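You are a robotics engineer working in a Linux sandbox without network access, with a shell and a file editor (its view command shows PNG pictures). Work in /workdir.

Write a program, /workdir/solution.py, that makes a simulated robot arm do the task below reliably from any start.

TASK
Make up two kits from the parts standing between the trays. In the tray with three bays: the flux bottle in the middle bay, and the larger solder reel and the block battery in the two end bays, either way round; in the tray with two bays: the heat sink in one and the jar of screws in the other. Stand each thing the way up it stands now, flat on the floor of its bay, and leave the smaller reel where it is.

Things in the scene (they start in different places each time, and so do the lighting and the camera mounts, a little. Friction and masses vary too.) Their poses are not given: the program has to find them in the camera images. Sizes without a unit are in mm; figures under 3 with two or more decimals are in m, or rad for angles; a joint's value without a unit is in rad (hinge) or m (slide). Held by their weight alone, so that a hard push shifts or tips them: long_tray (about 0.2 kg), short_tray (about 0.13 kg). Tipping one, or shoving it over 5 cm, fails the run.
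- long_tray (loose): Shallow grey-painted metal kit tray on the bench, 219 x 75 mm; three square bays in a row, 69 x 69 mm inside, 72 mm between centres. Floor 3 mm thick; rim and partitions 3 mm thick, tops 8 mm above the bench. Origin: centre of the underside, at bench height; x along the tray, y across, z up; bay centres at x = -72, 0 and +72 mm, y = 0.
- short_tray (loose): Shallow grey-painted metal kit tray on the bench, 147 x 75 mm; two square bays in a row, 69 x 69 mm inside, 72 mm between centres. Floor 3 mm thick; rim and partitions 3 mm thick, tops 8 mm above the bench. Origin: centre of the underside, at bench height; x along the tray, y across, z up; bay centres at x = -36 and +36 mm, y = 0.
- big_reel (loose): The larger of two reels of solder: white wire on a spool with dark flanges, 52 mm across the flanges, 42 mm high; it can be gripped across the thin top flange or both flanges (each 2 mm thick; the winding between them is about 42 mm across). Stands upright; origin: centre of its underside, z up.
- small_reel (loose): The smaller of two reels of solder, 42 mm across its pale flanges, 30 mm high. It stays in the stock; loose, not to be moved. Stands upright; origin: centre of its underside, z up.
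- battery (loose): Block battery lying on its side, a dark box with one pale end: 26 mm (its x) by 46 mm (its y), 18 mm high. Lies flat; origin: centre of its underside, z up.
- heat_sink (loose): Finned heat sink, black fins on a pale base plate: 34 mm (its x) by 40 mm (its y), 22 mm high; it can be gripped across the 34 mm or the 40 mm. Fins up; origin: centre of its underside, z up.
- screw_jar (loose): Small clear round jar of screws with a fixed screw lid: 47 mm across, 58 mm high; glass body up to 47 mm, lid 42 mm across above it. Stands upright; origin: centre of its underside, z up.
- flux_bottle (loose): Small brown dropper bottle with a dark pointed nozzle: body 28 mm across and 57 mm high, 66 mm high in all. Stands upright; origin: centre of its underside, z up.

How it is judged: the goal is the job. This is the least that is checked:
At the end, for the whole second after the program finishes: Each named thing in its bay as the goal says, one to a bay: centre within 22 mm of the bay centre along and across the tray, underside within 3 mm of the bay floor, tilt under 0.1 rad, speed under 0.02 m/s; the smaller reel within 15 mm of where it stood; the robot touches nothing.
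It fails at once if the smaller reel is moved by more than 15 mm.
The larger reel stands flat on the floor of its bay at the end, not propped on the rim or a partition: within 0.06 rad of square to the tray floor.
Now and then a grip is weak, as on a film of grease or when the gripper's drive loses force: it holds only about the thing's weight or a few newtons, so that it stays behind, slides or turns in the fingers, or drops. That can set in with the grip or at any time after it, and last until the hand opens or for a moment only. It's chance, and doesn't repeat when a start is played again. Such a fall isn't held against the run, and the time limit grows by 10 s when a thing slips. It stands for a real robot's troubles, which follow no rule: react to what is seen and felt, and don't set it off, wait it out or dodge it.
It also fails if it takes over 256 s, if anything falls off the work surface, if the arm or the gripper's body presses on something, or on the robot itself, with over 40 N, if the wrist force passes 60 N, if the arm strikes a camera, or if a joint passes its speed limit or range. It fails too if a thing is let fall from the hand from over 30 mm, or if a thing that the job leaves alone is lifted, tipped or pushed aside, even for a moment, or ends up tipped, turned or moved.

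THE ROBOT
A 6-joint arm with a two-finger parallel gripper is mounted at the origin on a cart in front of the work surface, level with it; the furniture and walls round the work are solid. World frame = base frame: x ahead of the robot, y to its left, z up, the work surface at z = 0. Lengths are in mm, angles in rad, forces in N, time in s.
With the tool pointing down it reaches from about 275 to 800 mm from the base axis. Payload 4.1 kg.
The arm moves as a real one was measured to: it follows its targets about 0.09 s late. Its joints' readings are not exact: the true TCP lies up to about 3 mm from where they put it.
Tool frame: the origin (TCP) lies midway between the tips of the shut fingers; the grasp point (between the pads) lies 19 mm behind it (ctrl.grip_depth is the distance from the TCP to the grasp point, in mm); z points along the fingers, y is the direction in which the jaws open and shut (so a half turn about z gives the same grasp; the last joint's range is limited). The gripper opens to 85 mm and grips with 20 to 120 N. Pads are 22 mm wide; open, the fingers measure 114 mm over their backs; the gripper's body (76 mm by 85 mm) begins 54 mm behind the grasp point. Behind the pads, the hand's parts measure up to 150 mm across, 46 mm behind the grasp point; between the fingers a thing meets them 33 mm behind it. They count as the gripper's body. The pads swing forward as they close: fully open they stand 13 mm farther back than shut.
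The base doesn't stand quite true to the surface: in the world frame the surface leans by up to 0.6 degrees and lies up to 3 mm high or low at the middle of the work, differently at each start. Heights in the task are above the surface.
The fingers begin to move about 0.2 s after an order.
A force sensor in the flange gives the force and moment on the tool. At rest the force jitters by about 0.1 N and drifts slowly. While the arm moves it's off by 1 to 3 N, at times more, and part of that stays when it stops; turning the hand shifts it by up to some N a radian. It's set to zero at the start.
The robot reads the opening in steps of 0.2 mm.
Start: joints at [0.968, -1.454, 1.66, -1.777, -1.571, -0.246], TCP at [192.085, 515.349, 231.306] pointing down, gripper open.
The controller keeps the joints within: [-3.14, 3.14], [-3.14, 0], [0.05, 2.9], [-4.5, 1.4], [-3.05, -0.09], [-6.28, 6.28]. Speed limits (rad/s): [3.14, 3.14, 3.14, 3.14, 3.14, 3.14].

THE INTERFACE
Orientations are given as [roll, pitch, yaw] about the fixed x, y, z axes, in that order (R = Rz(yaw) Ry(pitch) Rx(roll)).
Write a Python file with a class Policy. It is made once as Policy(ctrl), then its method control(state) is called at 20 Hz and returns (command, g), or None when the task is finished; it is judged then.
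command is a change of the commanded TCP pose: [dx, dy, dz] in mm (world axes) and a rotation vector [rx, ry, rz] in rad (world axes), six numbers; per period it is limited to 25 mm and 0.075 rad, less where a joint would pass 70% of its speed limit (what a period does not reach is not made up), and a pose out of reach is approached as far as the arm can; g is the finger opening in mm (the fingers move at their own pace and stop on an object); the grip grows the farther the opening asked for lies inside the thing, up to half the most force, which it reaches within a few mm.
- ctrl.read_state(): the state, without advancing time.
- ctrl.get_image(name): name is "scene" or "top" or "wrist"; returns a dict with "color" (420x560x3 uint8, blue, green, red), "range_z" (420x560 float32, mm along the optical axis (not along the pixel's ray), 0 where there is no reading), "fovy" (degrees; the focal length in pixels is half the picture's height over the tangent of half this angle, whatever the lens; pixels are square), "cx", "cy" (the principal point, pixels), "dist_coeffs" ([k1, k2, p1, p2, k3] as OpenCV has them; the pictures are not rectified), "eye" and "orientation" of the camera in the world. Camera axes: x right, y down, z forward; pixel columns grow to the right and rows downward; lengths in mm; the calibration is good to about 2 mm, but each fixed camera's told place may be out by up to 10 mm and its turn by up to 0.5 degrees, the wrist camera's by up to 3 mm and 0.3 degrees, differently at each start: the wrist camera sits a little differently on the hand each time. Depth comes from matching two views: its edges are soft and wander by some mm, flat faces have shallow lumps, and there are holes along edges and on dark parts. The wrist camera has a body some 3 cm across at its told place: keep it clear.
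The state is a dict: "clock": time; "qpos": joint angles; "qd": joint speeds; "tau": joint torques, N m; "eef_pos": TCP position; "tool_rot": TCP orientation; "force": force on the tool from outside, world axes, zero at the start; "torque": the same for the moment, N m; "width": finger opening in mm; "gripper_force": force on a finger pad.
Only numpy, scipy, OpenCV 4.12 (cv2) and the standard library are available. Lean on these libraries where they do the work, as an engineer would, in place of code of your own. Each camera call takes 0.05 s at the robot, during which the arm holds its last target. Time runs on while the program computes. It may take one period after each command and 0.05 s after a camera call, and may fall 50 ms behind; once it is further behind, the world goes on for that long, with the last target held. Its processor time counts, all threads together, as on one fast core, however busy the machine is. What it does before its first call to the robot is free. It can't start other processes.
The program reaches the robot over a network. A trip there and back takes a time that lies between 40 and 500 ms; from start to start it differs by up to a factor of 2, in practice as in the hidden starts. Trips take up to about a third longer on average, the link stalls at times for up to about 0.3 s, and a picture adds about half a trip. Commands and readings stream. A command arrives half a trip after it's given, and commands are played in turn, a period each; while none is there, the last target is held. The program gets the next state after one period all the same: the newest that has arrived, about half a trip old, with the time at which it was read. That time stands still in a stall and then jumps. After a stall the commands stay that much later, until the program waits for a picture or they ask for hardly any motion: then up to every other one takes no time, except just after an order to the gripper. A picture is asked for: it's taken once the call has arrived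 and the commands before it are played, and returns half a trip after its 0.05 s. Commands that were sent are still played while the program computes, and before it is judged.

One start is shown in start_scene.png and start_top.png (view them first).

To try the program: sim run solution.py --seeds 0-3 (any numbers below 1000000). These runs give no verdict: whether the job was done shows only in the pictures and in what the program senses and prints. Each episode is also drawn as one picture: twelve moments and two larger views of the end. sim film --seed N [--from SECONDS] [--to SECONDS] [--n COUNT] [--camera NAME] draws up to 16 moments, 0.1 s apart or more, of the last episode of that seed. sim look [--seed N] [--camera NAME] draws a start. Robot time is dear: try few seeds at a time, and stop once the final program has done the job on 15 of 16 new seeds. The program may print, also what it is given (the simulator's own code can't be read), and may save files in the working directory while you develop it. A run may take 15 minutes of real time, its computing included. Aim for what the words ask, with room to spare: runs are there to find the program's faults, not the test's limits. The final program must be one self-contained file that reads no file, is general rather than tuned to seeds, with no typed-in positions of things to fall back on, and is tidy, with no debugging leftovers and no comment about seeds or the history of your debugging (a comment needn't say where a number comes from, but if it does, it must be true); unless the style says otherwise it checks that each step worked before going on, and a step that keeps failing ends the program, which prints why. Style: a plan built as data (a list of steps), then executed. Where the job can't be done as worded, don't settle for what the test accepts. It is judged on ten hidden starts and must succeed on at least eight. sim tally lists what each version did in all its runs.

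View /workdir/start_scene.png

View /workdir/start_top.png

```bash
cd /workdir; ls -la; sim --help; sim run --help; sim look --help; sim film --help; nproc; python3 -V
```

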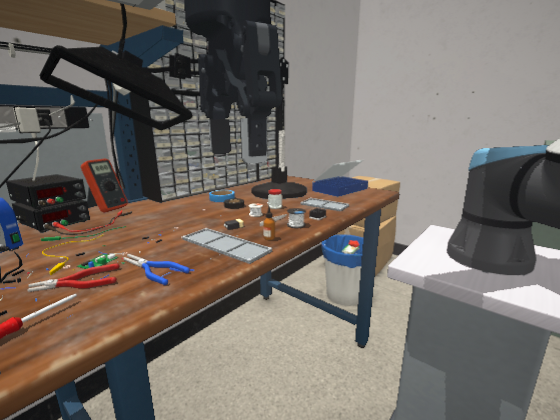

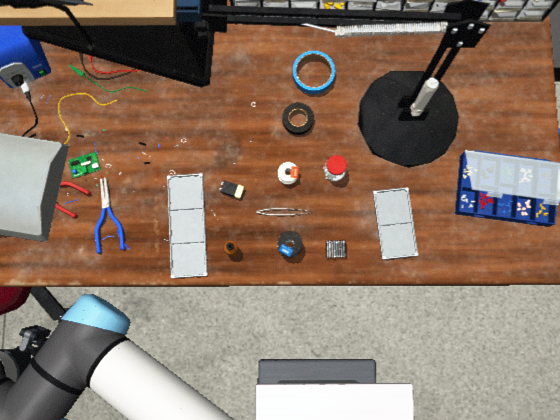

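```text
total 716
drwxr-xr-x  3 agent agent   4096 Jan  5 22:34 .
drwxr-xr-x 23 root  root    4096 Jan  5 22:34 ..
drwxr-xr-x  2 agent agent   4096 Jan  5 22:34 pics
-rw-r--r--  1 agent agent 309996 Jan  1  1970 start_scene.png
-rw-r--r--  1 agent agent 408782 Jan  1  1970 start_top.png
usage: sim [-h] {run,look,film,tally} ...

positional arguments:
  {run,look,film,tally}

options:
  -h, --help            show this help message and exit
usage: sim run [-h] [--seeds SEEDS] [--film] program

positional arguments:
  program

options:
  -h, --help     show this help message and exit
  --seeds SEEDS
  --film
usage: sim look [-h] [--seed SEED] [--camera CAMERA]

options:
  -h, --help       show this help message and exit
  --seed SEED
  --camera CAMERA
usage: sim film [-h] [--seed SEED] [--from START] [--to STOP] [--n N]
                [--camera CAMERA]

options:
  -h, --help       show this help message and exit
  --seed SEED
  --from START
  --to STOP
  --n N
  --camera CAMERA
4
Python 3.13.15
```

```bash
cd /workdir; mkdir -p data; cat > cap.py <<'E'
import numpy as np, pickle, time, os
class Policy:
    def __init__(s, ctrl):
        s.c=ctrl
    def control(s, st):
        d={n:s.c.get_image(n) for n in ("top","scene","wrist")}
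        d['st']=st
        k=len([f for f in os.listdir('/workdir/data') if f.startswith('cap')])
        pickle.dump(d,open('/workdir/data/cap%d.pkl'%k,'wb'))
        print(st, s.c.grip_depth, [a for a in dir(s.c) if a[0]!='_'])
        for n in ("top","scene","wrist"):
            print(n,{k:v for k,v in d[n].items() if k not in('color','range_z')})
        print(s.c.read_state()['clock'])
        return None
E
sim run cap.py --seeds 0; for i in 1 2 3; do sim look --seed $i --camera top; done; ls pics data
```

```text
seed 0: ran (3.35 s)
  peaks (forces smoothed over 0.04 s; joint_speed as a share of its limit): {'wrist_N': 0.04, 'joint_speed': 0.0}
  printed:
    {'clock': 0.0, 'qpos': array([ 0.967884, -1.453512,  1.660032, -1.777296, -1.5708  , -0.246132]), 'qd': array([ 0.00086869, -0.00041064, -0.00200204, -0.00026746, -0.00174073,
           -0.00021346]), 'tau': array([-2.11025086e-02, -2.80966139e+01, -2.26378392e+01, -2.51016768e+00,
           -9.56723494e-03,  2.07097891e-03]), 'eef_pos': array([192.08567285, 515.33521849, 231.29665076]), 'tool_rot': array([-3.14159126e+00,  2.06091810e-05,  1.21401600e+00]), 'force': array([0., 0., 0.]), 'torque': array([-7.81701398e-05, -1.09987884e-03,  6.65328149e-04]), 'gripper_force': 0.0, 'width': 85.34} 18.700000000000003 ['MotionError', 'get_image', 'grip_depth', 'read_state']
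    top {'fovy': 36.34748390646306, 'cx': 285.820958730317, 'cy': 214.45048611298387, 'dist_coeffs': array([0.00390354, 0.        , 0.        , 0.        , 0.        ]), 'eye': array([ 259.29870559,  108.82669828, 1330.58949541]), 'orientation': array([-2.94821462,  0.00345027, -1.57106507])}
    scene {'fovy': 70.07339103382004, 'cx': 278.81514090444733, 'cy': 206.73265708764748, 'dist_coeffs': array([0.00128996, 0.        , 0.        , 0.        , 0.        ]), 'eye': array([-25.44272041, 703.39302754, 271.7633566 ]), 'orientation': array([-1.85856454,  0.02894185, -2.47330121])}
    wrist {'fovy': 54.505157988615736, 'cx': 278.31408782550847, 'cy': 210.72790547971502, 'dist_coeffs': array([0.00509015, 0.        , 0.        , 0.        , 0.        ]), 'eye': array([218.0422346 , 595.08333831, 373.35963955]), 'orientation': array([ 2.80951960e+00, -4.89923944e-04, -3.56363032e-01])}
    1.85
1 run
picture: /workdir/pics/look_1.png
picture: /workdir/pics/look_2.png
picture: /workdir/pics/look_3.png
data:
cap0.pkl

pics:
look_1.png
look_2.png
look_3.png
```

View /workdir/pics/look_1.png

View /workdir/pics/look_2.png

View /workdir/pics/look_3.png

```bash
cd /workdir; cat > viz.py <<'E'
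import numpy as np, pickle, cv2
from scipy.spatial.transform import Rotation as Rot
def cloud(im):
    h,w=im['range_z'].shape
    f=h/2/np.tan(np.radians(im['fovy'])/2)
    K=np.array([[f,0,im['cx']],[0,f,im['cy']],[0,0,1]])
    uv=np.stack(np.meshgrid(np.arange(w),np.arange(h)),-1).astype(np.float32).reshape(-1,1,2)
    n=cv2.undistortPoints(uv,K,im['dist_coeffs']).reshape(h,w,2)
    p=np.dstack([n,np.ones((h,w))])*im['range_z'][...,None]
    P=p@Rot.from_euler('xyz',im['orientation']).as_matrix().T+im['eye']
    P[im['range_z']<=0]=np.nan
    return P
def hcol(z,lo=-15,hi=75):
    c=cv2.applyColorMap(np.clip((np.nan_to_num(z)-lo)/(hi-lo)*255,0,255).astype(np.uint8),cv2.COLORMAP_TURBO)
    c[np.isnan(z)]=0
    return c
if __name__=='__main__':
    d=pickle.load(open('data/cap0.pkl','rb'))
    rows=[np.hstack([d[n]['color'],hcol(cloud(d[n])[...,2])]) for n in('top','scene','wrist')]
    cv2.imwrite('pics/v.png',np.vstack(rows))
    P=cloud(d['top'])
    for u,v in[(186,225),(395,222),(288,173),(336,250),(280,283),(408,118),(298,118),(430,85),(130,50),(205,70),(465,30),(30,180),(500,180)]: print(u,v,P[v,u])
E
python3 viz.py
```

View /workdir/pics/v.png

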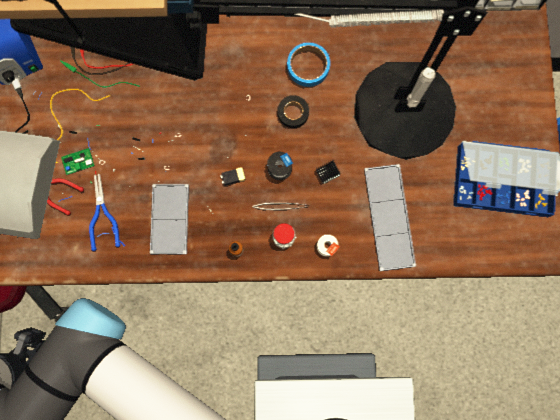

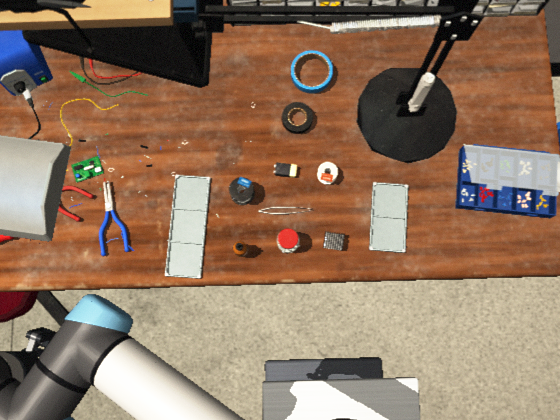

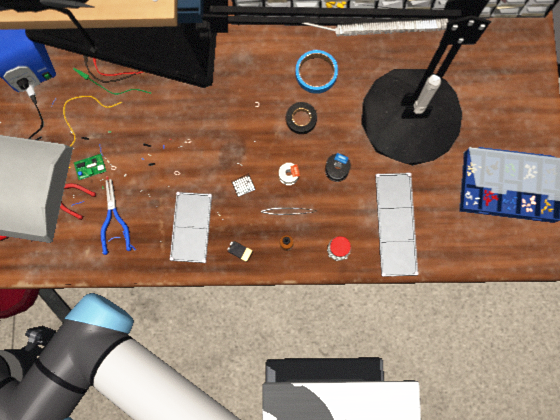

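```text
186 225 [495.67902199 322.83573024   9.29595204]
395 222 [ 501.25569082 -115.38035839   11.63642456]
288 173 [608.48464494 108.64650699   7.7543921 ]
336 250 [440.31344114  10.1103693   25.39889009]
280 283 [374.24632274 125.38085998   7.168198  ]
408 118 [ 713.99122362 -142.22123014   56.25117896]
298 118 [726.69910417  87.05619206  21.71450157]
430 85 [nan nan nan]
130 50 [715.81094896 362.1053452  374.07057008]
205 70 [701.07201129 247.02497891 329.55527557]
465 30 [ 698.91907215 -147.46541447  472.47750207]
30 180 [462.92032981 443.57085338 525.04638468]
500 180 [ 573.10957954 -315.76670045   84.93478539]
```

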